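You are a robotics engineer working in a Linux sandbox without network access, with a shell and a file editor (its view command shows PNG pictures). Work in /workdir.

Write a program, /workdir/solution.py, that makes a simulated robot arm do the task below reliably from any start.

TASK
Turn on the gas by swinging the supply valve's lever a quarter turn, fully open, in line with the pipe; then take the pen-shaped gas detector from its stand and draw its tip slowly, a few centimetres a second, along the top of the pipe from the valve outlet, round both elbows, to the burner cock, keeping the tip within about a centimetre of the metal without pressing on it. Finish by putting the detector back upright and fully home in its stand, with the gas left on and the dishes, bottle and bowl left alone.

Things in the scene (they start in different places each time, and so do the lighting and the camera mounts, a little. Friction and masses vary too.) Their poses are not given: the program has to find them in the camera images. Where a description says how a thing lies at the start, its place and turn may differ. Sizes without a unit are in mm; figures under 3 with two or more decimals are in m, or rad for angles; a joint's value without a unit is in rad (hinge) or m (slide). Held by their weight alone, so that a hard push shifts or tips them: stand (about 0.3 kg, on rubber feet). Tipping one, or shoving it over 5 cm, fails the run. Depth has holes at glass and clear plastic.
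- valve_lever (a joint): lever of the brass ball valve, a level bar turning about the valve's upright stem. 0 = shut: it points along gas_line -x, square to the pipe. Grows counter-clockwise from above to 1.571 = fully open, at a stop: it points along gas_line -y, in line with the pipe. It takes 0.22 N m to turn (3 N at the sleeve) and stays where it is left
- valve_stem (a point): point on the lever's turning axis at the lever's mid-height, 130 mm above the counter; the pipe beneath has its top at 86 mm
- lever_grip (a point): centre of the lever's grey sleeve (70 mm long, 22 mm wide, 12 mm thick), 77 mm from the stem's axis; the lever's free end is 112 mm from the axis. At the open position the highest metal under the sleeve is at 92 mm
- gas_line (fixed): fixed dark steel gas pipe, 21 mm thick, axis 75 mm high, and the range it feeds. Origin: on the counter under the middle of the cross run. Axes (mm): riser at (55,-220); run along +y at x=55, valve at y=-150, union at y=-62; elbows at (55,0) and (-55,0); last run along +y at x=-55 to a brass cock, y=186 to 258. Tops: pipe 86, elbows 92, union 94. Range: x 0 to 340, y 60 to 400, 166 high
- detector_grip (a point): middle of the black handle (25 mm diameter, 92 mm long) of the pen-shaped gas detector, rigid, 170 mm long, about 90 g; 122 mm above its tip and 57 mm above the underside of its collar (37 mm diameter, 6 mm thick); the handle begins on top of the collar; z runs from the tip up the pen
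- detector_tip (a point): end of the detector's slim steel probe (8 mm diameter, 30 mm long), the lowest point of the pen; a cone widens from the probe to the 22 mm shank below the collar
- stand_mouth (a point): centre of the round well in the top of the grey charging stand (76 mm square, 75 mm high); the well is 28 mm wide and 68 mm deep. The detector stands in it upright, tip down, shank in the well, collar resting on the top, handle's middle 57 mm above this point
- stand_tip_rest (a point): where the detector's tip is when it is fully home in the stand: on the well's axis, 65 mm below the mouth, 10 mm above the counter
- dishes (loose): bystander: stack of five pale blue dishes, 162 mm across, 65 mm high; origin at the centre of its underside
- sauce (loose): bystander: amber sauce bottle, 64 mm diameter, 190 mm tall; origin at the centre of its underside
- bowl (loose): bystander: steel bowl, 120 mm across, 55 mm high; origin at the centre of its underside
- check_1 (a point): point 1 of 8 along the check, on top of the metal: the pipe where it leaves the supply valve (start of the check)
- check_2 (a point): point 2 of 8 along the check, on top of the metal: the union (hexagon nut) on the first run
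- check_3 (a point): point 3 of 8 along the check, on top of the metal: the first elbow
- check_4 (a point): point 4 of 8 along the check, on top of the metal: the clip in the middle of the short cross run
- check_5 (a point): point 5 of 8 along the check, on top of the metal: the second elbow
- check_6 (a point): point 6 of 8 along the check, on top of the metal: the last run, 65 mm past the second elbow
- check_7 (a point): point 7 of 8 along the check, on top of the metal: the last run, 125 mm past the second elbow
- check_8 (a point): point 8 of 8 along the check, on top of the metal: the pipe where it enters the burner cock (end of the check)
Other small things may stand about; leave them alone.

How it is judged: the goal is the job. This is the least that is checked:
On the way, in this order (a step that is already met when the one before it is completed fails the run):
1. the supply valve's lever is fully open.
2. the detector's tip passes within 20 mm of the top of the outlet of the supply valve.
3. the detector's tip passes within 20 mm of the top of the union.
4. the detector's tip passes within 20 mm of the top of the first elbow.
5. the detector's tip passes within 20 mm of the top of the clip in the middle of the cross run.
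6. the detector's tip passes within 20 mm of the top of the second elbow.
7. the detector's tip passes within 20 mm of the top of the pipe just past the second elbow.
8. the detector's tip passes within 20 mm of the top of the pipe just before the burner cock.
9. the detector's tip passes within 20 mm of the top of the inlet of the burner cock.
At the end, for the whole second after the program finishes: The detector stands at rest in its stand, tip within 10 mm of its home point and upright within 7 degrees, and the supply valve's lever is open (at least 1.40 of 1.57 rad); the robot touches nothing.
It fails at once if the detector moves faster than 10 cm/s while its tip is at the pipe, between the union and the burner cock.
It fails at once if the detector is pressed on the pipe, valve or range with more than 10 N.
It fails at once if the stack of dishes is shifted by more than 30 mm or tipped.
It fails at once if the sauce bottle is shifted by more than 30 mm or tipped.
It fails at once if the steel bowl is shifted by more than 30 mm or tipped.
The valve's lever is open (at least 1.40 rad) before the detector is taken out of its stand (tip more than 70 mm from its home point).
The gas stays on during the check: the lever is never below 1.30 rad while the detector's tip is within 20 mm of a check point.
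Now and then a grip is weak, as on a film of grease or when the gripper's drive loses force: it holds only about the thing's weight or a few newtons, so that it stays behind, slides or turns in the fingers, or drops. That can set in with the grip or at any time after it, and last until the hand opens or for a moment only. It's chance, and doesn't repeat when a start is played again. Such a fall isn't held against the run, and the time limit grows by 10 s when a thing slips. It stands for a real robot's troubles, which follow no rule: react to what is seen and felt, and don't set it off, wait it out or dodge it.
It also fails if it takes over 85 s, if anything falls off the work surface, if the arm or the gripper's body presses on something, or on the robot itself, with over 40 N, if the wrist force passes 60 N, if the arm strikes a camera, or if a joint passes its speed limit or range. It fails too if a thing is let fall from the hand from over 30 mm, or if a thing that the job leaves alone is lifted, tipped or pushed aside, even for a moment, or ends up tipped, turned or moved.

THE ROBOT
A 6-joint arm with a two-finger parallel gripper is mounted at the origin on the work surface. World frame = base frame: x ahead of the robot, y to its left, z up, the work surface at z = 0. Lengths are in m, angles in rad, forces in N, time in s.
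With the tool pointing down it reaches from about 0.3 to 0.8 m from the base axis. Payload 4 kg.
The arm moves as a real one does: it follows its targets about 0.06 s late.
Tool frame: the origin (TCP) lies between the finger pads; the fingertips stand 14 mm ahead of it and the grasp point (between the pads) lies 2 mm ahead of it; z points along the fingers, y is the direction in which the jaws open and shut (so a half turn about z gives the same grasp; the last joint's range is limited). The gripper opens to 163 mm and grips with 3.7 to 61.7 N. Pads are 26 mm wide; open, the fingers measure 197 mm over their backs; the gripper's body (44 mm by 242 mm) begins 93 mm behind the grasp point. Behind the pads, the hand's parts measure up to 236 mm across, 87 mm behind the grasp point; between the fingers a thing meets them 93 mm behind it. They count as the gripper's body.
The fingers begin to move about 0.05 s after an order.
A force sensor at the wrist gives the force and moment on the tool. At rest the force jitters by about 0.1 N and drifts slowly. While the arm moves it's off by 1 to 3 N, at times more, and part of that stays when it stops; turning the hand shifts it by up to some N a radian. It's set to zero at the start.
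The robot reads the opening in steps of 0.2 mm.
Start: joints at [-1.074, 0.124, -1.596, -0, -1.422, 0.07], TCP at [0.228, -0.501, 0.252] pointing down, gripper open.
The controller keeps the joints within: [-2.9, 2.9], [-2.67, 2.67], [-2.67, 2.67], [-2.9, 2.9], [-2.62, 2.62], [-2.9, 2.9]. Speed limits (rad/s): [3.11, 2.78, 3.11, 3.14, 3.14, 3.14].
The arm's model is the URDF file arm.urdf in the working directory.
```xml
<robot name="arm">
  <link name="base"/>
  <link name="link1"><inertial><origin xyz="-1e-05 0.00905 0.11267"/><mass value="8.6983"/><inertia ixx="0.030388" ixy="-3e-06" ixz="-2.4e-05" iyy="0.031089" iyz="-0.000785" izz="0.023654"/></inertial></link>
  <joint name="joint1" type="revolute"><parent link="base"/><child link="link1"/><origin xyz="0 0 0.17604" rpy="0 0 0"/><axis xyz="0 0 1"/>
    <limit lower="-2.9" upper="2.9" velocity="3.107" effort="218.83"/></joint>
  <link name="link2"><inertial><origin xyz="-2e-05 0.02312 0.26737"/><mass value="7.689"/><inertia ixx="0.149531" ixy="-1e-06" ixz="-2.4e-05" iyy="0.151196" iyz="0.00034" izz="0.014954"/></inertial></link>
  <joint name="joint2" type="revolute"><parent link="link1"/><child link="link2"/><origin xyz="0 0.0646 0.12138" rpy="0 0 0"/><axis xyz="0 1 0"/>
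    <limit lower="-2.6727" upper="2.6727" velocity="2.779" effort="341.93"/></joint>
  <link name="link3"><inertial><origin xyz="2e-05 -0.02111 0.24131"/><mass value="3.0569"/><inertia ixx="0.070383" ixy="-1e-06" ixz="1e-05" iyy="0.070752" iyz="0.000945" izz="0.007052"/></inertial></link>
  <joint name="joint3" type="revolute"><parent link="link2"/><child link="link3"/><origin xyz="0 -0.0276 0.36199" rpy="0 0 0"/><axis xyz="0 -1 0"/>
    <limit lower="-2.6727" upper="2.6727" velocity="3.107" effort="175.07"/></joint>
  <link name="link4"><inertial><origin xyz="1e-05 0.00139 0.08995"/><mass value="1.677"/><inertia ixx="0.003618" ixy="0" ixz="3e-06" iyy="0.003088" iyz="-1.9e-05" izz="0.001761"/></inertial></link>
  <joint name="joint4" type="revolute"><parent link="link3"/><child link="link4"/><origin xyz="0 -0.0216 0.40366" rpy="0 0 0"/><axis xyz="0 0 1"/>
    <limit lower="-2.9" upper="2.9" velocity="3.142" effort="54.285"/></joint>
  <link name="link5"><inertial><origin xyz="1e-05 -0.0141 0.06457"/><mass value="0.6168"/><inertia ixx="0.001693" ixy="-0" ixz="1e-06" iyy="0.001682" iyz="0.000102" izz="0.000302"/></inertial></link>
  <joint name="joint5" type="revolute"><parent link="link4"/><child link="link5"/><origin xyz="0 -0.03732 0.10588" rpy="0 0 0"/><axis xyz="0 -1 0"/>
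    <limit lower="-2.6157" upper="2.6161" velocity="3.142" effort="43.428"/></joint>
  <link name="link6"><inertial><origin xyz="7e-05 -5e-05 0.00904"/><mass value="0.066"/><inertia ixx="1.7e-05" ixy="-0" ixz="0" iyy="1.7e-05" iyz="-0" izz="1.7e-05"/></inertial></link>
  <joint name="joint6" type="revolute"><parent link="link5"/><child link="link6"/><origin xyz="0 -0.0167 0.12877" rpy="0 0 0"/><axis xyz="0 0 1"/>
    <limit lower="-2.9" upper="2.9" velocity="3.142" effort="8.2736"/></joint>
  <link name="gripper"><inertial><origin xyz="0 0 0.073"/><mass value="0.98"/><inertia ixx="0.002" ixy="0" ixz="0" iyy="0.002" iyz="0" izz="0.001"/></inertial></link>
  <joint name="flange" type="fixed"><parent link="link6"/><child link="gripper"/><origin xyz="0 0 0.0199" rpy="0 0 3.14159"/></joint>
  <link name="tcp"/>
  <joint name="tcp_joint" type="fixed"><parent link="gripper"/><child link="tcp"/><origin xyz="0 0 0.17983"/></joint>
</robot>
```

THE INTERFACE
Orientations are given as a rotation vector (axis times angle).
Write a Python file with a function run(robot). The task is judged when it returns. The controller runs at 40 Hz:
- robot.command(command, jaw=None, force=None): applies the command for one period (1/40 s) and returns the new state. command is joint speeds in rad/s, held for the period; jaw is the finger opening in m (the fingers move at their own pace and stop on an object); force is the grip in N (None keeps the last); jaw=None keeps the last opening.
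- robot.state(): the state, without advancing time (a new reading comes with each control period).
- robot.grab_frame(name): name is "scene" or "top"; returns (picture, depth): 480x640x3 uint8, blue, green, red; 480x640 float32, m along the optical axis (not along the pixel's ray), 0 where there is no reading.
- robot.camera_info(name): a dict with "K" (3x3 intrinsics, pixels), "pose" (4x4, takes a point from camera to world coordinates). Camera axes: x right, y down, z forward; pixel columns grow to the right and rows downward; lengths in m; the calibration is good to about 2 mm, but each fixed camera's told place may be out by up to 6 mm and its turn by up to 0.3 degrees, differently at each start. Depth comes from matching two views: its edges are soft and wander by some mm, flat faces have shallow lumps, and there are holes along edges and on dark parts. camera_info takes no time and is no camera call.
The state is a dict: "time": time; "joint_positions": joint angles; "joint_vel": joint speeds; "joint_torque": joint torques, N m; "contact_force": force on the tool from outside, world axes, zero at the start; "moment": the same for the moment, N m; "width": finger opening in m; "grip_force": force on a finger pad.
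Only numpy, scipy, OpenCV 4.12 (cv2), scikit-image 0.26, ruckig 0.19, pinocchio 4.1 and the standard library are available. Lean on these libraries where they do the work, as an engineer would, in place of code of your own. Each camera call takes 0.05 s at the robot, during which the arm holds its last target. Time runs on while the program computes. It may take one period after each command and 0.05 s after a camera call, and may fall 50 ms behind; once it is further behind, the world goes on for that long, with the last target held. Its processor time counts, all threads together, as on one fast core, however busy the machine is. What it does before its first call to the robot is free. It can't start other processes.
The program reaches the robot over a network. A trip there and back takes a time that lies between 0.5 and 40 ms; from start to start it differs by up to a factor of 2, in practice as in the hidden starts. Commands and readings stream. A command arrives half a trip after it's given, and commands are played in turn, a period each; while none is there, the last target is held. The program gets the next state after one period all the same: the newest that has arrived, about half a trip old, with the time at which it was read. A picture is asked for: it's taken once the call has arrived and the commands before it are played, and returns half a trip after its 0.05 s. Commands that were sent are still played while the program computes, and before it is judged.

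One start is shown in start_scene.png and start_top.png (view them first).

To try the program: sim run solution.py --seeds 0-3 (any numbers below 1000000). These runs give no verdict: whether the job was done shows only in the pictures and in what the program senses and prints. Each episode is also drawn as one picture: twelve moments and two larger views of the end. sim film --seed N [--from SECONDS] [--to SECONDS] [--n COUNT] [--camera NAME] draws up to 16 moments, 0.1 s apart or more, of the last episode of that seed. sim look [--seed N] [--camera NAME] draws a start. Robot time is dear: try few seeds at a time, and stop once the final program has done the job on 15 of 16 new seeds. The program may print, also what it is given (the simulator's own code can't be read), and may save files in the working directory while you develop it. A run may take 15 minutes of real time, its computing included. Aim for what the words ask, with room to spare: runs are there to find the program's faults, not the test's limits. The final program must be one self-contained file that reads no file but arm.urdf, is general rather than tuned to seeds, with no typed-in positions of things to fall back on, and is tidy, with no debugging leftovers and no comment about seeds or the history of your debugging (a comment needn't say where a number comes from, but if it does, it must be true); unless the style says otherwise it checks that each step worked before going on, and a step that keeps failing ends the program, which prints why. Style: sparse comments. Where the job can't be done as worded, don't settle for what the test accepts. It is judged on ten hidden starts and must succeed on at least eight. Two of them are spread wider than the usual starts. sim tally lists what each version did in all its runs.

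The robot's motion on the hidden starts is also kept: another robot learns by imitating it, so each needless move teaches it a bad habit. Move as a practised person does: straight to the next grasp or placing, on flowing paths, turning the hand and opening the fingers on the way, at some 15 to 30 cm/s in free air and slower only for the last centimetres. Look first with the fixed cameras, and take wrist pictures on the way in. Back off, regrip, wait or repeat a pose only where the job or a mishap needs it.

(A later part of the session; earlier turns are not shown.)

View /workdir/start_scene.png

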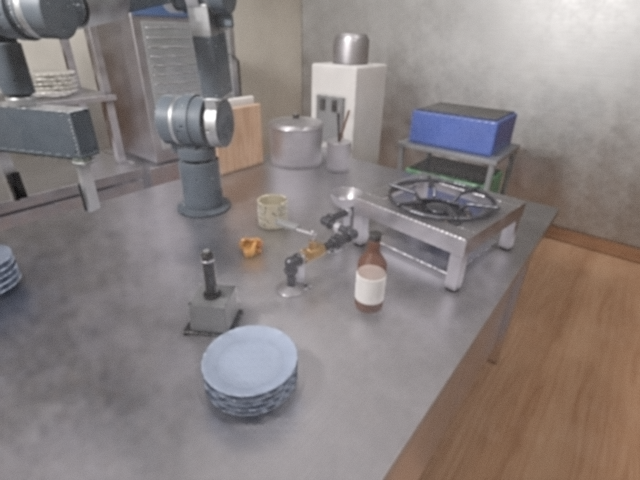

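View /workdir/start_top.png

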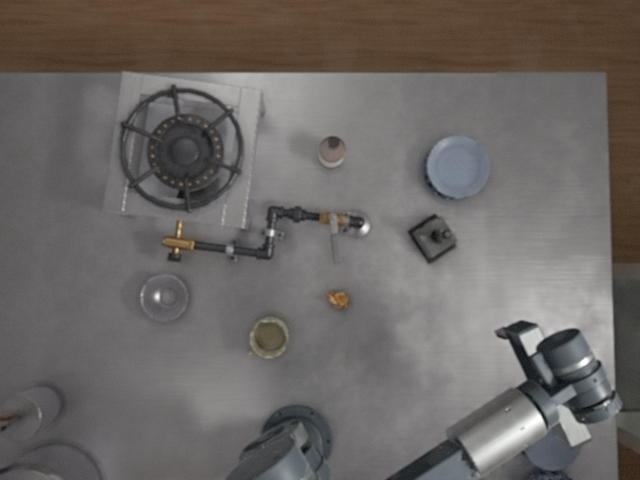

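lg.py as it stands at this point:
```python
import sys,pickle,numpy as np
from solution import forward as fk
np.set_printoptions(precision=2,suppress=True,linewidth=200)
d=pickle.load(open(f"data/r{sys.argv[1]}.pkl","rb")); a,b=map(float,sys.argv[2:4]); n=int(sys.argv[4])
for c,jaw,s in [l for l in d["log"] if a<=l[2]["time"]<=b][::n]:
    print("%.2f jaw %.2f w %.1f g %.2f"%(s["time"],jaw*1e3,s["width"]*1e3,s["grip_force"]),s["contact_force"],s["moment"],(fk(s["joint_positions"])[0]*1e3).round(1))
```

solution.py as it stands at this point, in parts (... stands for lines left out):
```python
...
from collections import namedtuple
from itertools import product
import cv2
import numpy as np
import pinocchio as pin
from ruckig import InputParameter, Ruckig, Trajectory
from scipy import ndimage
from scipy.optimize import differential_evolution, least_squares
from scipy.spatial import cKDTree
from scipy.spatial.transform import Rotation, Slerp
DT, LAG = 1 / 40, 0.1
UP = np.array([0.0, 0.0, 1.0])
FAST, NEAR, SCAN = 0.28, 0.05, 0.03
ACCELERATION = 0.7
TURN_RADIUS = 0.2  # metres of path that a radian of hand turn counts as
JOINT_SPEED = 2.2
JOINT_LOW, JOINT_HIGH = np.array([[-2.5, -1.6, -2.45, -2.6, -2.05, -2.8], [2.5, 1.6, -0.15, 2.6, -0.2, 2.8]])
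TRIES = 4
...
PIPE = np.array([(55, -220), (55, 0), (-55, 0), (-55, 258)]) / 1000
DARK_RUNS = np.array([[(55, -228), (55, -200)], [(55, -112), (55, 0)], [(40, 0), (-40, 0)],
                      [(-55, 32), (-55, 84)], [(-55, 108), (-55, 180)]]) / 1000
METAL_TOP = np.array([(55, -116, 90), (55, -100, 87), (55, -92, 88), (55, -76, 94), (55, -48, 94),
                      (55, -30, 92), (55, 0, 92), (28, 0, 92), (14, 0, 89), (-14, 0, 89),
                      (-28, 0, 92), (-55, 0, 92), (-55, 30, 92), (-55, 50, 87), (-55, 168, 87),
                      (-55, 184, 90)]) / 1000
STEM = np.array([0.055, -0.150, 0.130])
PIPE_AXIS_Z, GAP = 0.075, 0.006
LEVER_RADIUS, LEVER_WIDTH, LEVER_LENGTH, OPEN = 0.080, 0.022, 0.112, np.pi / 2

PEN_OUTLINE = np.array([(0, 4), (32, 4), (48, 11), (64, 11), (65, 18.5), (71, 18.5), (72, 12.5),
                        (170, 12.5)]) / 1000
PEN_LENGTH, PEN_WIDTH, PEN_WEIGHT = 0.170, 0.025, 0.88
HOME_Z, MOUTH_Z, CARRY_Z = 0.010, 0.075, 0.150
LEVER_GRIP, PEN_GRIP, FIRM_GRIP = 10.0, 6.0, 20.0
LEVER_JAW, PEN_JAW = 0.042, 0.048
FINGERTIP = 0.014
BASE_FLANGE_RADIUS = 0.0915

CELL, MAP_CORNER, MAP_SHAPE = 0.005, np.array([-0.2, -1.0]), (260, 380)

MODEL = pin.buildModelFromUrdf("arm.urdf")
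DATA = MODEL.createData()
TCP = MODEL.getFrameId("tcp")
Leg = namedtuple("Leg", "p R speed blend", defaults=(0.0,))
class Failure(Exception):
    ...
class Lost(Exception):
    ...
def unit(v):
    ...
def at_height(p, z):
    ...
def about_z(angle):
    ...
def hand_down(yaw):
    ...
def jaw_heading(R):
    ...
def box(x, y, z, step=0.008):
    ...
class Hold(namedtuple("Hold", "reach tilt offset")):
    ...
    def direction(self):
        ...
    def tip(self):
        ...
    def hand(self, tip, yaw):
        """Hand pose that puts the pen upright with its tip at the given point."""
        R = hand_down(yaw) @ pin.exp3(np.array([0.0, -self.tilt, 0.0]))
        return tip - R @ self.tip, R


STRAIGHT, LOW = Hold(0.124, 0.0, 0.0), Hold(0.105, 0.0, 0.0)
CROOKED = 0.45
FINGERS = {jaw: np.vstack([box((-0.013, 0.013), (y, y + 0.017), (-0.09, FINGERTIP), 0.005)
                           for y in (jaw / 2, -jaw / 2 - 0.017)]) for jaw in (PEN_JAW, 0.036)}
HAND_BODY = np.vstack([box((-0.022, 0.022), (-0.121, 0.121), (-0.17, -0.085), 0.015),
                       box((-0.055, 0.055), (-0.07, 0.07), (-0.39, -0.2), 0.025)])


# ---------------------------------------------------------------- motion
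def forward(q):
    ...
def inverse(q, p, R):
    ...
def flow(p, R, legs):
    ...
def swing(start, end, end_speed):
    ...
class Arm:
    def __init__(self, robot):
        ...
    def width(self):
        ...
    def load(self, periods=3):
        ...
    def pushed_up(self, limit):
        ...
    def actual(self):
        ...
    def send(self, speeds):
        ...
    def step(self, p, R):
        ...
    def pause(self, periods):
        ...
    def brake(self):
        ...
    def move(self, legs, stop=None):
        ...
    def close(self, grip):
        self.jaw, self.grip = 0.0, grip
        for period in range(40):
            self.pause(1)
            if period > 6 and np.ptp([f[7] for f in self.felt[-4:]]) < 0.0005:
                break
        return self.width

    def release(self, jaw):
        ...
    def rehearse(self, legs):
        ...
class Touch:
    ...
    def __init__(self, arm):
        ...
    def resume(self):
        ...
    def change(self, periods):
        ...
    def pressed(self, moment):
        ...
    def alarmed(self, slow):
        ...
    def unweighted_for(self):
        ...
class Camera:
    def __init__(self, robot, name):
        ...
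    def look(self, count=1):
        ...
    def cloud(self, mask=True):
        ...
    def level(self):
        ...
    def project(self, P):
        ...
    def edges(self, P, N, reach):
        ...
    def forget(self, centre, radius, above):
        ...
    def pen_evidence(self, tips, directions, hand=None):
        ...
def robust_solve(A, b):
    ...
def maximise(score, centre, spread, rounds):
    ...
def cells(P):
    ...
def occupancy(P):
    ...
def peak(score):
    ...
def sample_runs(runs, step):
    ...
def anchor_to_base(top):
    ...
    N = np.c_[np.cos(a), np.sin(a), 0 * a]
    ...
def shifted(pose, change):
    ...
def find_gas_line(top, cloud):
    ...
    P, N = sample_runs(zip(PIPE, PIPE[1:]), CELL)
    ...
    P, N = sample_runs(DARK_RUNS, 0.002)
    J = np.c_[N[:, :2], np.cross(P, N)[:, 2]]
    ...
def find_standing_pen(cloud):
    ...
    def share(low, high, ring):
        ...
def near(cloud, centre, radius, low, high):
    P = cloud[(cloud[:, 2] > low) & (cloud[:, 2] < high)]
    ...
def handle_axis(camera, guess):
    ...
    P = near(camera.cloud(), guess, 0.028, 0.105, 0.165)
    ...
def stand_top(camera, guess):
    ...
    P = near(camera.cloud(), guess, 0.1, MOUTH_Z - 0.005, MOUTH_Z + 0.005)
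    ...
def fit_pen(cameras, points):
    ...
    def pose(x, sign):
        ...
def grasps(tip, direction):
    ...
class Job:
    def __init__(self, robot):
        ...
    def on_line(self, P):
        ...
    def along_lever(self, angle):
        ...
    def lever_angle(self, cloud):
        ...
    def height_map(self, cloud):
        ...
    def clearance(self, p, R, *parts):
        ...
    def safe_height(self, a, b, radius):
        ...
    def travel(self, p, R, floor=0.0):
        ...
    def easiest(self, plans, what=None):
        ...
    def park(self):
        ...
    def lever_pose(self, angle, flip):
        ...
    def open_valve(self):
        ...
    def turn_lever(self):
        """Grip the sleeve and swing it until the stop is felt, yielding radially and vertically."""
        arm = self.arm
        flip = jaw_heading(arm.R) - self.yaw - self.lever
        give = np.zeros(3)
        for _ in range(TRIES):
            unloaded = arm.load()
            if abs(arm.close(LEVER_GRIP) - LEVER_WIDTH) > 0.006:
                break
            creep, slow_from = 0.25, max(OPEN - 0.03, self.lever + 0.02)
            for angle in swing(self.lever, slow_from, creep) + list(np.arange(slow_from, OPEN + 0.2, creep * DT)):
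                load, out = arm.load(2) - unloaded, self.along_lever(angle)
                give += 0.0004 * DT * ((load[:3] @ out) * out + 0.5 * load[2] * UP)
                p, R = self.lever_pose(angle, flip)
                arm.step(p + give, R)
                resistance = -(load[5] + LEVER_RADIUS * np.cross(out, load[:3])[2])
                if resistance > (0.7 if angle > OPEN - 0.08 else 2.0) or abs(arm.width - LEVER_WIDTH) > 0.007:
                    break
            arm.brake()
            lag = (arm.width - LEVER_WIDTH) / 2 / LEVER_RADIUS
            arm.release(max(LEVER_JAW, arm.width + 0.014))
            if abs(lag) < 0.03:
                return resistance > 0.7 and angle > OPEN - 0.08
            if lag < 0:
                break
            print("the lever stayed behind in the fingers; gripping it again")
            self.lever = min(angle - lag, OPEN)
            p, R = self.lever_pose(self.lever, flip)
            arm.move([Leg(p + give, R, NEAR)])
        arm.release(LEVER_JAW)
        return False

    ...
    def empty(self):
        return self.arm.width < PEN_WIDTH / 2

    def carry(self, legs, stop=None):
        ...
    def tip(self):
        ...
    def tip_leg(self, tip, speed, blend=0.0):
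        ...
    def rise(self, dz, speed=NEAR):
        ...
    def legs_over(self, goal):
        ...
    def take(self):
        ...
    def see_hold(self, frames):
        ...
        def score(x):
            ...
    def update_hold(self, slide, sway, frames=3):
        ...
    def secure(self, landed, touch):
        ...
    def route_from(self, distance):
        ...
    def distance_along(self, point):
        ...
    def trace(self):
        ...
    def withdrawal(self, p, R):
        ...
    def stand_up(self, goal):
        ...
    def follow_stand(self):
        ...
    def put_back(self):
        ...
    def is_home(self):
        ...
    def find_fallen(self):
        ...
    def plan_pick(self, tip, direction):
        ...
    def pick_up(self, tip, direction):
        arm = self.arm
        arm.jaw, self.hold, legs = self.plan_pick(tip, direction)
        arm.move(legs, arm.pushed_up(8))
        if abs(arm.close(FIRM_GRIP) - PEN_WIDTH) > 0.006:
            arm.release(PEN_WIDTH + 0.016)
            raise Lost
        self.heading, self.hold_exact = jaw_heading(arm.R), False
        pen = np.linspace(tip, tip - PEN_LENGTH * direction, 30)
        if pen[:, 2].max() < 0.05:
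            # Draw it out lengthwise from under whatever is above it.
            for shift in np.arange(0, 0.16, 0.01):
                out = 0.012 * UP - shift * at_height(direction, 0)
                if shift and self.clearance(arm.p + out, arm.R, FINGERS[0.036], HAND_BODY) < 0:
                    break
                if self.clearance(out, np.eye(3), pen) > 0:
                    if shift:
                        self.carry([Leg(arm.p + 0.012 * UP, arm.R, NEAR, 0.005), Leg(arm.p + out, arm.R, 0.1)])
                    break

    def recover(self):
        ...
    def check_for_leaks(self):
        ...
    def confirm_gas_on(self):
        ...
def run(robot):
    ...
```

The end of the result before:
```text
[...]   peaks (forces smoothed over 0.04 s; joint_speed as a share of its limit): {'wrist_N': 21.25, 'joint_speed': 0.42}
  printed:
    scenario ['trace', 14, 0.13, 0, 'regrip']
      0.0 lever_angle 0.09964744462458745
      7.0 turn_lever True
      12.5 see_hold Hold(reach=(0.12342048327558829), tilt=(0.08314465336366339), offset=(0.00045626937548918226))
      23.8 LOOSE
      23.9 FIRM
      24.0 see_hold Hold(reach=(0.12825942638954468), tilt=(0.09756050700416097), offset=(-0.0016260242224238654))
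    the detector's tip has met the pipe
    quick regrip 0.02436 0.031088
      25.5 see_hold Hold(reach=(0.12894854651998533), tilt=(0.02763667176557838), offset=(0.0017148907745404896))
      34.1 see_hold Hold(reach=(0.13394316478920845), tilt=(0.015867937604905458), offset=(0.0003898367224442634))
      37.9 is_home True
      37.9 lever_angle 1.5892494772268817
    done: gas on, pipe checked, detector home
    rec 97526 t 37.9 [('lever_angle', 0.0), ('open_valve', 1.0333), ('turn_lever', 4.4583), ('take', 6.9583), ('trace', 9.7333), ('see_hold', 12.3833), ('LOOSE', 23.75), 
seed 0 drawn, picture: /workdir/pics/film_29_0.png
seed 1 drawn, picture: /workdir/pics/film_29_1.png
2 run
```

```bash
cd /workdir; python lg.py 63151 28.6 29.5 1; sim film --seed 0 --from 28.6 --to 29.4 --n 8
```

View /workdir/pics/film_29_0.png

```text
28.61 jaw 0.00 w 25.3 g 5.77 [-0.62 -2.07 -1.67] [-0.06  0.04  0.01] [ 431.  -264.5  277.4]
28.63 jaw 0.00 w 25.3 g 5.77 [-1.01 -1.39 -0.73] [-0.08  0.04  0.01] [ 430.2 -271.   276.9]
28.66 jaw 0.00 w 25.3 g 5.77 [-0.66 -2.09  0.97] [-0.08  0.05  0.01] [ 429.5 -277.3  276.1]
28.68 jaw 25.89 w 25.3 g 5.77 [-0.2  -1.67  0.37] [-0.09  0.04  0.02] [ 428.9 -283.2  274.8]
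28.71 jaw 25.89 w 25.3 g 5.77 [-0.75 -1.17  0.21] [-0.09  0.03  0.01] [ 428.4 -288.6  273.1]
28.73 jaw 25.89 w 25.3 g 5.77 [-1.6  -1.41 -0.2 ] [-0.11  0.05  0.  ] [ 427.8 -293.7  270.9]
28.76 jaw 25.89 w 25.3 g 3.78 [-1.45 -1.85  0.27] [-0.09  0.03  0.  ] [ 427.3 -298.2  268.2]
28.78 jaw 25.89 w 25.5 g 1.57 [-2.51 -2.4   0.4 ] [-0.08  0.09  0.01] [ 426.8 -302.3  265. ]
28.81 jaw 25.89 w 25.8 g 0.12 [-1.23 -2.47  0.33] [-0.08  0.06  0.01] [ 426.7 -306.1  261.6]
28.83 jaw 25.89 w 25.8 g 0.00 [-1.06 -3.53  0.41] [-0.1   0.03  0.01] [ 426.8 -309.6  257.9]
28.86 jaw 25.89 w 25.8 g 0.00 [-1.2  -2.29  1.02] [-0.11  0.04  0.02] [ 426.9 -312.5  253.9]
28.88 jaw 25.89 w 25.8 g 0.00 [-2.34 -3.07  0.66] [-0.12  0.02  0.01] [ 426.9 -314.8  249.4]
28.91 jaw 25.89 w 26.0 g 0.00 [-0.8  -2.11  0.23] [-0.1   0.01  0.02] [ 426.8 -316.6  244.6]
28.93 jaw 25.89 w 26.0 g 0.00 [ 0.12 -1.29  0.19] [-0.1   0.02  0.02] [ 426.5 -317.8  239.7]
28.96 jaw 25.89 w 26.0 g 0.00 [-0.54 -0.55  0.49] [-0.08  0.04  0.01] [ 426.2 -318.5  234.8]
28.98 jaw 25.89 w 26.0 g 0.00 [ 0.21 -1.19 -0.82] [-0.08  0.03  0.01] [ 425.7 -318.9  230.2]
29.01 jaw 25.89 w 26.0 g 0.00 [ 0.15 -1.4   0.13] [-0.05  0.04  0.01] [ 425.4 -318.9  225.9]
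29.03 jaw 25.89 w 26.0 g 0.00 [-0.92 -0.49 -0.6 ] [-0.06  0.04  0.01] [ 425.1 -318.8  222.1]
29.06 jaw 25.89 w 26.0 g 0.00 [-0.71 -0.55  0.17] [-0.04  0.04  0.01] [ 424.8 -318.6  218.7]
29.08 jaw 25.89 w 26.0 g 0.00 [-0.8  -0.69 -0.22] [-0.02  0.05  0.01] [ 424.7 -318.5  215.8]
29.11 jaw 0.00 w 26.0 g 0.00 [-0.52 -0.64  0.16] [-0.03  0.04  0.02] [ 424.6 -318.5  213.2]
29.13 jaw 0.00 w 26.0 g 0.00 [-0.01 -1.05  0.  ] [-0.03  0.04  0.  ] [ 424.7 -318.5  211. ]
29.16 jaw 0.00 w 26.0 g 0.00 [ 0.41 -1.79  0.32] [-0.04  0.04  0.01] [ 424.8 -318.6  208.9]
29.18 jaw 0.00 w 25.5 g 0.00 [-0.8  -1.57 -0.15] [-0.04  0.02  0.02] [ 425.  -318.7  206.9]
29.21 jaw 0.00 w 23.7 g 0.00 [-0.69 -2.12  0.07] [-0.04  0.03  0.02] [ 425.3 -318.9  204.9]
29.23 jaw 0.00 w 20.4 g 0.00 [-0.66 -2.23 -0.58] [-0.05  0.03  0.01] [ 425.4 -319.   202.8]
29.26 jaw 0.00 w 16.5 g 0.00 [-1.17 -1.3   0.35] [-0.03  0.03  0.01] [ 425.6 -319.1  200.6]
29.28 jaw 0.00 w 12.3 g 0.00 [-1.7  -1.65 -0.13] [-0.03  0.02  0.02] [ 425.7 -319.1  198.3]
29.31 jaw 0.00 w 7.7 g 0.00 [-1.82 -1.41  1.01] [-0.03  0.02  0.01] [ 425.7 -319.1  195.9]
29.33 jaw 0.00 w 4.6 g 25.37 [ 1.21  3.78 51.37] [ 0.67 -0.91  0.06] [ 426.1 -319.4  194.3]
29.36 jaw 48.00 w 2.8 g 41.57 [ 1.53  4.95 83.04] [ 0.8  -1.39  0.08] [ 427.2 -320.3  193.7]
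picture: /workdir/pics/part_3_0.png
```

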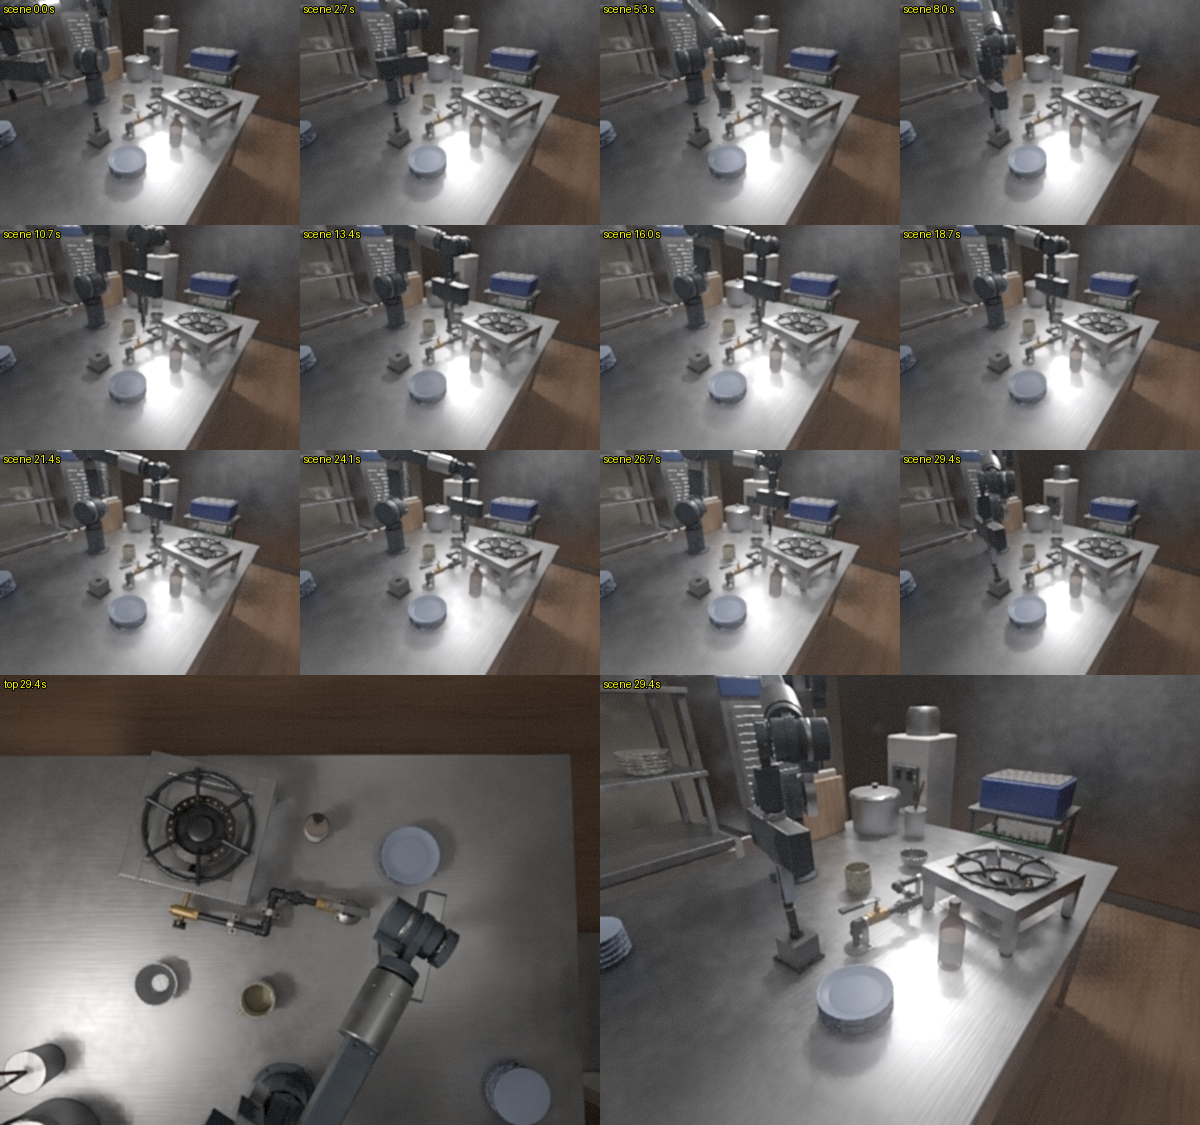

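```bash
cd /workdir; python - <<'E'
s=open("solution.py").read()
def rep(a,b):
    global s
    assert s.count(a)==1,(s.count(a),a); s=s.replace(a,b)
rep("self.jaw, self.grip = 0.0, grip","self.jaw, self.grip = CLOSED_JAW, grip")
rep("LEVER_JAW, PEN_JAW = 0.042, 0.048","LEVER_JAW, PEN_JAW, NARROW_JAW, CLOSED_JAW = 0.042, 0.048, 0.036, 0.015")
s=s.replace("(PEN_JAW, 0.036)","(PEN_JAW, NARROW_JAW)").replace("FINGERS[0.036]","FINGERS[NARROW_JAW]")
rep("        return self.arm.width < PEN_WIDTH / 2\n",'''        width, squeeze = self.arm.width, self.arm.state["grip_force"]
        return width < CLOSED_JAW + 0.002 or (width < PEN_WIDTH - 0.003 and squeeze < 0.1)
''')
rep("arm.close(LEVER_GRIP) - LEVER_WIDTH) > 0.006","arm.close(LEVER_GRIP) - LEVER_WIDTH) > 0.005")
open("solution.py","w").write(s)
s=open("t3.py").read().replace("jaw==0:","jaw<.016:"); open("t3.py","w").write(s)
E
sed -n '1,/^# -* the job/p' solution.py
```

```text
"""Open the gas valve, trace the pipe with the leak detector and put the detector back."""
from collections import namedtuple
from itertools import product

import cv2
import numpy as np
import pinocchio as pin
from ruckig import InputParameter, Ruckig, Trajectory
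from scipy import ndimage
from scipy.optimize import differential_evolution, least_squares
from scipy.spatial import cKDTree
from scipy.spatial.transform import Rotation, Slerp

DT, LAG = 1 / 40, 0.1
UP = np.array([0.0, 0.0, 1.0])
FAST, NEAR, SCAN = 0.28, 0.05, 0.03
ACCELERATION = 0.7
TURN_RADIUS = 0.2  # metres of path that a radian of hand turn counts as
JOINT_SPEED = 2.2
JOINT_LOW, JOINT_HIGH = np.array([[-2.5, -1.6, -2.45, -2.6, -2.05, -2.8], [2.5, 1.6, -0.15, 2.6, -0.2, 2.8]])
TRIES = 4

# Gas line frame.
PIPE = np.array([(55, -220), (55, 0), (-55, 0), (-55, 258)]) / 1000
DARK_RUNS = np.array([[(55, -228), (55, -200)], [(55, -112), (55, 0)], [(40, 0), (-40, 0)],
                      [(-55, 32), (-55, 84)], [(-55, 108), (-55, 180)]]) / 1000
METAL_TOP = np.array([(55, -116, 90), (55, -100, 87), (55, -92, 88), (55, -76, 94), (55, -48, 94),
                      (55, -30, 92), (55, 0, 92), (28, 0, 92), (14, 0, 89), (-14, 0, 89),
                      (-28, 0, 92), (-55, 0, 92), (-55, 30, 92), (-55, 50, 87), (-55, 168, 87),
                      (-55, 184, 90)]) / 1000
STEM = np.array([0.055, -0.150, 0.130])
PIPE_AXIS_Z, GAP = 0.075, 0.006
LEVER_RADIUS, LEVER_WIDTH, LEVER_LENGTH, OPEN = 0.080, 0.022, 0.112, np.pi / 2

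PEN_OUTLINE = np.array([(0, 4), (32, 4), (48, 11), (64, 11), (65, 18.5), (71, 18.5), (72, 12.5),
                        (170, 12.5)]) / 1000
PEN_LENGTH, PEN_WIDTH, PEN_WEIGHT = 0.170, 0.025, 0.88
HOME_Z, MOUTH_Z, CARRY_Z = 0.010, 0.075, 0.150
LEVER_GRIP, PEN_GRIP, FIRM_GRIP = 10.0, 6.0, 20.0
LEVER_JAW, PEN_JAW, NARROW_JAW, CLOSED_JAW = 0.042, 0.048, 0.036, 0.015
FINGERTIP = 0.014
BASE_FLANGE_RADIUS = 0.0915

CELL, MAP_CORNER, MAP_SHAPE = 0.005, np.array([-0.2, -1.0]), (260, 380)

MODEL = pin.buildModelFromUrdf("arm.urdf")
DATA = MODEL.createData()
TCP = MODEL.getFrameId("tcp")

Leg = namedtuple("Leg", "p R speed blend", defaults=(0.0,))


class Failure(Exception):
    pass


class Lost(Exception):
    """The detector is no longer between the fingers."""


def unit(v):
    return v / np.linalg.norm(v, axis=-1, keepdims=True)


def at_height(p, z):
    return np.array([p[0], p[1], z])


def about_z(angle):
    return pin.exp3(angle * UP)


def hand_down(yaw):
    """Hand orientation that points down, with the jaws opening along the heading yaw."""
    return about_z(yaw) @ np.array([[0.0, 1, 0], [1, 0, 0], [0, 0, -1]])


def jaw_heading(R):
    return np.arctan2(R[1, 1], R[0, 1])


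def box(x, y, z, step=0.008):
    axes = [np.linspace(a, b, 2 + int((b - a) / step)) for a, b in (x, y, z)]
    return np.stack(np.meshgrid(*axes), -1).reshape(-1, 3)


class Hold(namedtuple("Hold", "reach tilt offset")):
    """Where the pen lies in the plane between the pads."""

    @property
    def direction(self):
        return np.stack([np.sin(self.tilt), 0 * self.tilt, np.cos(self.tilt)], -1)

    @property
    def tip(self):
        s, c = np.sin(self.tilt), np.cos(self.tilt)
        return np.stack([self.reach * s + self.offset * c, 0 * s, self.reach * c - self.offset * s], -1)

    def hand(self, tip, yaw):
        """Hand pose that puts the pen upright with its tip at the given point."""
        R = hand_down(yaw) @ pin.exp3(np.array([0.0, -self.tilt, 0.0]))
        return tip - R @ self.tip, R


STRAIGHT, LOW = Hold(0.124, 0.0, 0.0), Hold(0.105, 0.0, 0.0)
CROOKED = 0.45
FINGERS = {jaw: np.vstack([box((-0.013, 0.013), (y, y + 0.017), (-0.09, FINGERTIP), 0.005)
                           for y in (jaw / 2, -jaw / 2 - 0.017)]) for jaw in (PEN_JAW, NARROW_JAW)}
HAND_BODY = np.vstack([box((-0.022, 0.022), (-0.121, 0.121), (-0.17, -0.085), 0.015),
                       box((-0.055, 0.055), (-0.07, 0.07), (-0.39, -0.2), 0.025)])


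# ---------------------------------------------------------------- motion

def forward(q):
    pin.framesForwardKinematics(MODEL, DATA, q)
    return DATA.oMf[TCP].translation.copy(), DATA.oMf[TCP].rotation.copy()


def inverse(q, p, R):
    for _ in range(3):
        here, turned = forward(q)
        J = pin.computeFrameJacobian(MODEL, DATA, q, TCP, pin.LOCAL_WORLD_ALIGNED)
        error = np.r_[p - here, pin.log3(R @ turned.T)]
        q = q + J.T @ np.linalg.solve(J @ J.T + 1e-5 * np.eye(6), error)
    return q


def flow(p, R, legs):
    """Hand poses, one per period, along the legs with their corners rounded."""
    turns = Rotation.from_matrix([R] + [leg.R for leg in legs])
    turned = np.cumsum(np.r_[0, (turns[1:] * turns[:-1].inv()).magnitude() + 1e-4]) * TURN_RADIUS
    knots = np.c_[[p] + [leg.p for leg in legs], turned]
    lengths = np.linalg.norm(np.diff(knots, axis=0), axis=1)
    heading = unit(np.diff(knots, axis=0))
    t = np.linspace(0, 1, 12)[:, None]
    path, used = [knots[:1]], 0.0
    for i, leg in enumerate(legs[:-1]):
        share = leg.blend / (leg.blend + legs[i + 1].blend + 1e-9)
        r = used = min(leg.blend, lengths[i] - used, lengths[i + 1] * share)
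        path.append(knots[i + 1] + r * (t ** 2 * heading[i + 1] - (1 - t) ** 2 * heading[i]))
    path = np.vstack(path + [knots[-1:]])
    run = np.r_[0, np.cumsum(np.linalg.norm(np.diff(path, axis=0), axis=1))]
    s, ds = np.linspace(0, run[-1], 3 + int(run[-1] / 0.001), retstep=True)
    points = np.array([np.interp(s, run, column) for column in path.T]).T

    v2 = np.array([leg.speed for leg in legs])[np.searchsorted(run[6:-7:12], s)] ** 2
    bend = np.linalg.norm(ndimage.gaussian_filter1d(np.diff(points, 2, axis=0), 2, axis=0), axis=1) / ds ** 2
    v2[1:-1] = np.minimum(v2[1:-1], 2 * ACCELERATION / (bend + 1e-9))
    v2[[0, -1]] = 0
    ramp = 2 * ACCELERATION * s
    v2 = np.minimum.accumulate(v2 - ramp) + ramp
    v = np.sqrt(np.maximum(np.minimum.accumulate((v2 + ramp)[::-1])[::-1] - ramp, 0))
    times = np.r_[0, np.cumsum(2 * ds / (v[1:] + v[:-1]))]
    ticks = np.arange(-2 * DT, times[-1] + 4 * DT, DT)
    poses = np.array([np.interp(ticks, times, column) for column in points.T]).T
    poses = ndimage.gaussian_filter1d(poses, 1.5, axis=0, mode="nearest", radius=3)
    return list(zip(poses[:, :3], Slerp(turned, turns)(poses[:, 3].clip(0, turned[-1])).as_matrix()))


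def swing(start, end, end_speed):
    """Lever angles, one per period, from rest at start to end."""
    goal, trajectory = InputParameter(1), Trajectory(1)
    goal.current_position, goal.target_position, goal.target_velocity = [start], [end], [end_speed]
    goal.max_velocity, goal.max_acceleration, goal.max_jerk = [1.2], [4.0], [30.0]
    Ruckig(1).calculate(goal, trajectory)
    return [trajectory.at_time(t)[0][0] for t in np.arange(trajectory.duration % DT, trajectory.duration - 1e-6, DT)]


class Arm:
    def __init__(self, robot):
        self.robot = robot
        self.state = robot.state()
        self.q = np.array(self.state["joint_positions"])
        self.p, self.R = forward(self.q)
        self.speeds = np.zeros(6)
        self.jaw = self.grip = None
        self.felt = [np.zeros(8)]

    @property
    def width(self):
        return self.state["width"]

    def load(self, periods=3):
        """Mean force and moment at the wrist over the last periods."""
        return np.mean(self.felt[-periods:], 0)[:6]

    def pushed_up(self, limit):
        unloaded = self.load(6)
        return lambda: self.load(2)[2] - unloaded[2] > limit

    def actual(self):
        return forward(np.array(self.state["joint_positions"]))

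    def send(self, speeds):
        self.state = s = self.robot.command(speeds, jaw=self.jaw, force=self.grip)
        self.q, self.speeds = self.q + speeds * DT, speeds
        self.p, self.R = forward(self.q)
        self.felt.append(np.r_[s["contact_force"], s["moment"], s["grip_force"], s["width"]])

    def step(self, p, R):
        speeds = (inverse(self.q, p, R) - self.q) / DT
        periods = 1 + int(abs(speeds).max() / JOINT_SPEED)
        for _ in range(periods):
            self.send(speeds / periods)

    def pause(self, periods):
        for _ in range(periods):
            self.send(np.zeros(6))

    def brake(self):
        for speeds in np.linspace(self.speeds, 0, 2 + int(abs(self.speeds).max() / 0.12))[1:]:
            self.send(speeds)

    def move(self, legs, stop=None):
        """Follow the legs; False if the stop condition ended the move early."""
        unloaded = self.load()
        for pose in flow(self.p, self.R, legs):
            self.step(*pose)
            if stop and stop():
                self.brake()
                return False
            if np.linalg.norm((self.load(2) - unloaded)[:3]) > 35:
                raise Failure("the hand ran into something")
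        return True

    def close(self, grip):
        self.jaw, self.grip = CLOSED_JAW, grip
        for period in range(40):
            self.pause(1)
            if period > 6 and np.ptp([f[7] for f in self.felt[-4:]]) < 0.0005:
                break
        return self.width

    def release(self, jaw):
        self.jaw = jaw
        for _ in range(30):
            self.pause(1)
            if self.width > jaw - 0.012:
                return
        raise Failure("the fingers do not open")

    def rehearse(self, legs):
        """Joint angles along the legs, or None where the arm cannot follow them comfortably."""
        track = [self.q]
        poses = flow(self.p, self.R, legs)
        for p, R in poses[::4] + poses[-1:]:
            q = inverse(track[-1], p, R)
            if (np.linalg.norm(forward(q)[0] - p) > 0.001 or abs(q - track[-1]).max() > 0.4
                    or (q < JOINT_LOW).any() or (q > JOINT_HIGH).any()):
                return None
            track.append(q)
        return np.array(track)


class Touch:
    """Tells from the wrist and the fingers when the carried pen meets something or slips."""

    def __init__(self, arm):
        self.arm, self.past, self.fingers = arm, arm.felt[-3:], None
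        self.resume()

    def resume(self):
        self.past = self.past[:max(3, len(self.past) - 20)]
        self.fingers, self.fresh = self.arm.felt[-1][6:], 0

    def change(self, periods):
        end = max(3, len(self.past) - 20)
        return self.arm.load(periods) - np.mean(self.past[max(0, end - 100):end], 0)[:6]

    def pressed(self, moment):
        change = self.change(2)
        return np.linalg.norm(change[:3]) > 2.8 or np.linalg.norm(change[3:5]) > moment

    def alarmed(self, slow):
        self.past.append(self.arm.felt[-1])
        self.fresh = self.fresh + 1 if slow else 0
        grip, width = self.arm.felt[-1][6:] - self.fingers
        if grip < -2 or abs(width) > 0.001 or self.pressed(0.08 if self.fresh > 8 else 0.2):
            return True
        lighter = self.change(10)[2] > 0.7 or self.change(24)[2] > 0.55
        return lighter and self.fresh > 12 and len(self.past) > 45

    def unweighted_for(self):
        """Time since the pen's weight left the hand."""
        gains = [n * (self.change(n)[2] - PEN_WEIGHT / 2) for n in range(1, 30)]
        return (np.argmax(gains) + 1) * DT


# ---------------------------------------------------------------- vision

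class Camera:
    def __init__(self, robot, name):
        self.robot, self.name = robot, name
        info = robot.camera_info(name)
        self.K, pose = np.array(info["K"]), np.array(info["pose"])
        self.R, self.origin = pose[:3, :3], pose[:3, 3]
        self.rays = (np.dstack([*np.mgrid[:480, :640][::-1], np.ones((480, 640))])
                     @ np.linalg.inv(self.K).T).astype(np.float32)
        self.look(3)
        self.level()
        self.background = np.where(self.depth > 0, self.depth, np.float32(9))

    def look(self, count=1):
        self.pictures, self.depths = zip(*[self.robot.grab_frame(self.name) for _ in range(count)])
        ranked = np.sort(self.depths, axis=0)
        self.depth = np.where(ranked[count // 2] > 0, ranked[count // 2], ranked[-1])

    def cloud(self, mask=True):
        mask = mask & (self.depth > 0)
        return (self.rays[mask] * self.depth[mask, None]) @ self.R.T + self.origin

    def level(self):
        """Correct the told tilt and height so that the counter comes out at z = 0."""
        P = self.cloud()[::5]
        P = P[(P[:, 0] > 0) & (P[:, 0] < 0.8) & (abs(P[:, 1]) < 0.65) & (abs(P[:, 2]) < 0.025)]
        A, keep = np.c_[P[:, :2], np.ones(len(P))], np.ones(len(P), bool)
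        for _ in range(4):
            plane = np.linalg.lstsq(A[keep], P[keep, 2], rcond=None)[0]
            residual = P[:, 2] - A @ plane
            keep = abs(residual) < 2.5 * residual[keep].std()
        self.R = pin.exp3(np.array([-plane[1], plane[0], 0])) @ self.R
        self.origin[2] -= plane @ [*self.origin[:2], 1]

    def project(self, P):
        c = (P - self.origin) @ self.R @ self.K.T
        return c[..., 0] / c[..., 2], c[..., 1] / c[..., 2], c[..., 2]

    def edges(self, P, N, reach):
        """Distance from each point along its normal to the strongest dark-to-light edge."""
        t = np.arange(-reach, reach, 0.0005)
        u, v, _ = self.project(P[:, None] + t[:, None] * N[:, None])
        grey = np.sqrt(sum(cv2.cvtColor(p, cv2.COLOR_BGR2GRAY).astype(np.float32) for p in self.pictures))
        strips = cv2.remap(grey, u.astype(np.float32), v.astype(np.float32), cv2.INTER_CUBIC)
        return t[ndimage.gaussian_filter(np.gradient(strips, axis=1), (0.8, 1.5)).argmax(1)]

    def forget(self, centre, radius, above):
        """Take a thing that is going to move out of the background."""
        P = (self.rays * self.background[..., None]) @ self.R.T + self.origin
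        thing = (np.hypot(P[..., 0] - centre[0], P[..., 1] - centre[1]) < radius) & (P[..., 2] > above)
        thing = cv2.dilate(thing.astype(np.uint8), np.ones((5, 5))) > 0
        self.background[thing] = -self.origin[2] / (self.rays[thing] @ self.R[2])

    def pen_evidence(self, tips, directions, hand=None):
        """How well the last depth pictures bear out each pen pose, from -1 to 1."""
        s, around = (a.ravel() for a in np.meshgrid(np.arange(0.001, PEN_LENGTH, 0.0025), np.linspace(-0.7, 0.7, 5)))
        radius = np.interp(s, *PEN_OUTLINE.T)
        sideways = unit(np.cross(directions, tips - self.origin))
        facing = np.cross(directions, sideways)
        P = tips[:, None] + np.c_[-s, radius * np.sin(around), radius * np.cos(around)] @ np.stack(
            [directions, sideways, facing], 1)
        u, v, expected = self.project(P)
        pixel = np.rint(v).astype(int).clip(0, 479), np.rint(u).astype(int).clip(0, 639)
        behind = self.background[pixel]
        weight = radius / radius.sum() * np.ones_like(u)
        if hand:
            local = (P - hand[0]) @ hand[1]
            weight[(local[..., 2] < FINGERTIP + 0.004) & (abs(local[..., 0]) < 0.02)] = 0
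        smear = 0.012 * around ** 2 + np.interp(s, [0.036, 0.05], [0.008, 0])
        total = 0
        for depth in self.depths:
            seen = depth[pixel]
            miss = seen - expected
            changed = ((behind - seen) / 0.008 - 1).clip(-1, 1)
            body = np.minimum(changed, 1.4 * np.exp(-((miss - smear) / (0.009 + smear)) ** 2) - 0.4)
            body = np.where(seen == 0, -0.2, np.where(miss < -0.02, -0.1, body))
            # The probe is too thin for true depth: it only shows as a hole or a smear.
            probe = np.where(miss < -0.02, 0.3 * (seen == 0), 0.3 * changed)
            total += (weight * np.where(s > 0.036, body, probe)).sum(1)
        return total / len(self.depths)


def robust_solve(A, b):
    return least_squares(lambda x: A @ x - b, np.zeros(A.shape[1]), loss="cauchy", f_scale=0.0007).x


def maximise(score, centre, spread, rounds):
    centre, spread = np.array(centre), np.array(spread)
    fit = differential_evolution(lambda x: -score(x), np.c_[centre - spread, centre + spread], x0=centre, rng=0,
                                 popsize=10, maxiter=rounds, vectorized=True, updating="deferred", polish=False)
    return fit.x, -fit.fun


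def cells(P):
    ij = np.rint((P[..., :2] - MAP_CORNER) / CELL).astype(int).clip(0, np.array(MAP_SHAPE) - 1)
    return ij[..., 0], ij[..., 1]


def occupancy(P):
    grid = np.zeros(MAP_SHAPE, np.float32)
    grid[cells(P)] = 1
    return grid


def peak(score):
    ij = np.unravel_index(score.argmax(), score.shape)
    return float(score[ij]), *(MAP_CORNER + CELL * np.array(ij))


def sample_runs(runs, step):
    """Points along straight runs at the height of the pipe's axis, and their level normals."""
    points = [np.linspace(a, b, int(np.linalg.norm(b - a) / step)) for a, b in runs]
    normals = [np.tile(np.cross(unit(np.r_[p[-1] - p[0], 0]), UP), (len(p), 1)) for p in points]
    points = np.vstack(points)
    return np.c_[points, np.full(len(points), PIPE_AXIS_Z)], np.vstack(normals)


def anchor_to_base(top):
    """Shift the top camera so that the rim of the arm's own base is centred on the origin."""
    a = np.radians(np.arange(-105, 56, 2))
    N = np.c_[np.cos(a), np.sin(a), 0 * a]
    rim = top.edges(N * BASE_FLANGE_RADIUS, N, 0.014)
    shift = robust_solve(N[:, :2], rim)
    if np.median(abs(N[:, :2] @ shift - rim)) < 0.0015:
        top.origin[:2] -= shift


def shifted(pose, change):
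    return pose + about_z(pose[2]) @ change


def find_gas_line(top, cloud):
    grid = occupancy(cloud[abs(cloud[:, 2] - 0.083) < 0.022])
    P, N = sample_runs(zip(PIPE, PIPE[1:]), CELL)
    matches = []
    for yaw in np.radians(np.arange(-75, 76, 3)):
        kernel = np.zeros((121, 121), np.float32)
        for offset, weight in ((0, 1), (0.028, -0.5), (-0.028, -0.5)):
            ij = np.rint((P + offset * N) @ about_z(yaw).T / CELL).astype(int) + 60
            np.add.at(kernel, (ij[:, 0], ij[:, 1]), weight / len(P))
        matches.append((*peak(cv2.filter2D(grid, -1, kernel, borderType=cv2.BORDER_CONSTANT)), yaw))
    score, *pose = max(matches)
    if score < 0.55:
        raise Failure("the gas line is not in the top view")
    P, N = sample_runs(DARK_RUNS, 0.002)
    J = np.c_[N[:, :2], np.cross(P, N)[:, 2]]
    band, tree = cloud[abs(cloud[:, 2] - 0.083) < 0.022] * [1, 1, 0], cKDTree(P * [1, 1, 0])
    for _ in range(2):
        local = (band - at_height(pose, 0)) @ about_z(pose[2])
        distance, i = tree.query(local, distance_upper_bound=0.022)
        local, i = local[distance < 1], i[distance < 1]
        pose = shifted(pose, np.linalg.lstsq(J[i], ((local - P[i]) * N[i]).sum(1), rcond=None)[0])
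    for _ in range(2):
        R = about_z(pose[2])
        centres, normals = P @ R.T + at_height(pose, 0), N @ R.T
        left, right = (top.edges(centres + 0.013 * n, n, 0.007) for n in (normals, -normals))
        pose = shifted(pose, robust_solve(J, (left - right) / 2))
    return at_height(pose, 0), pose[2]


def find_standing_pen(cloud):
    r = np.hypot(*np.mgrid[-16:17, -16:17]) * CELL

    def share(low, high, ring):
        grid = occupancy(cloud[(cloud[:, 2] > low) & (cloud[:, 2] < high)])
        return cv2.filter2D(grid, -1, (ring / ring.sum()).astype(np.float32))

    score, *centre = peak(share(0.063, 0.087, (r > 0.018) & (r < 0.036)) + share(0.146, 0.19, r < 0.011)
                          - 2 * share(0.04, 0.2, (r > 0.06) & (r < 0.075)))
    cap = near(cloud, centre, 0.025, 0.15, 0.2)
    if score < 1.1 or len(cap) < 15:
        raise Failure("the detector in its stand is not in the top view")
    return at_height(cap.mean(0), HOME_Z)


def near(cloud, centre, radius, low, high):
    P = cloud[(cloud[:, 2] > low) & (cloud[:, 2] < high)]
    return P[np.hypot(*(P[:, :2] - centre[:2]).T) < radius]


def handle_axis(camera, guess):
    """Axis of a handle that stands near the guess, from the side of it that the camera sees."""
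    P = near(camera.cloud(), guess, 0.028, 0.105, 0.165)
    if len(P) < 60:
        return None
    return np.median(P[:, :2], 0) + 0.009 * unit(guess[:2] - camera.origin[:2])


def stand_top(camera, guess):
    """Centre of the outline of the stand's top."""
    P = near(camera.cloud(), guess, 0.1, MOUTH_Z - 0.005, MOUTH_Z + 0.005)
    labels = ndimage.label(cv2.dilate(occupancy(P), np.ones((2, 2))))[0][cells(P)]
    if len(P) < 200:
        return None
    centre, size, _ = cv2.minAreaRect(P[labels == np.bincount(labels).argmax(), :2].astype(np.float32) * 1000)
    return at_height(centre, 0) / 1000 if 65 < min(size) and max(size) < 92 else None


def fit_pen(cameras, points):
    """Evidence, tip and direction of the pen that best explains a cluster of points."""
    centre = points.mean(0) - 0.006 * UP
    axes = np.linalg.svd(points - points.mean(0), full_matrices=False)[2]

    def pose(x, sign):
        direction = unit(sign * axes[0] + x[3:].T @ axes[1:])
        return centre + x[:3].T @ axes + 0.1 * direction, direction

    fits = []
    for sign in (1, -1):
        x, evidence = maximise(lambda x: np.mean([c.pen_evidence(*pose(x, sign)) for c in cameras], 0),
                               np.zeros(5), [0.045, 0.015, 0.015, 0.25, 0.25], 30)
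        fits.append((evidence, *pose(x, sign)))
    return max(fits, key=lambda fit: fit[0])


def grasps(tip, direction):
    """Holds and hand poses on the handle of a fallen pen, those easiest to stand it up with first."""
    downward = unit(direction * direction[2] - UP + [1e-6, 0, 0])
    options = product(np.radians([0, 25, 45, 60, 75, 90]), np.radians([0, -15, 15, -30, 30, -45, 45]),
                      (0.124, 0.105, 0.09, 0.14, 0.16), (0.002, 0.006, 0.009))
    for tilt, roll, reach, shallow in sorted(options, key=lambda o: o[0] + 1.5 * abs(o[1]) + 15 * abs(o[2] - 0.124)):
        normal = pin.exp3(roll * direction) @ downward
        z = np.cos(tilt) * direction + np.sin(tilt) * normal
        x = np.sin(tilt) * direction - np.cos(tilt) * normal
        if z[2] < -0.62:
            p = tip - reach * direction - shallow * normal
            yield [(Hold(reach, s * tilt, -s * shallow), p, np.c_[s * x, np.cross(z, s * x), z]) for s in (1, -1)]


# ---------------------------------------------------------------- the job
```

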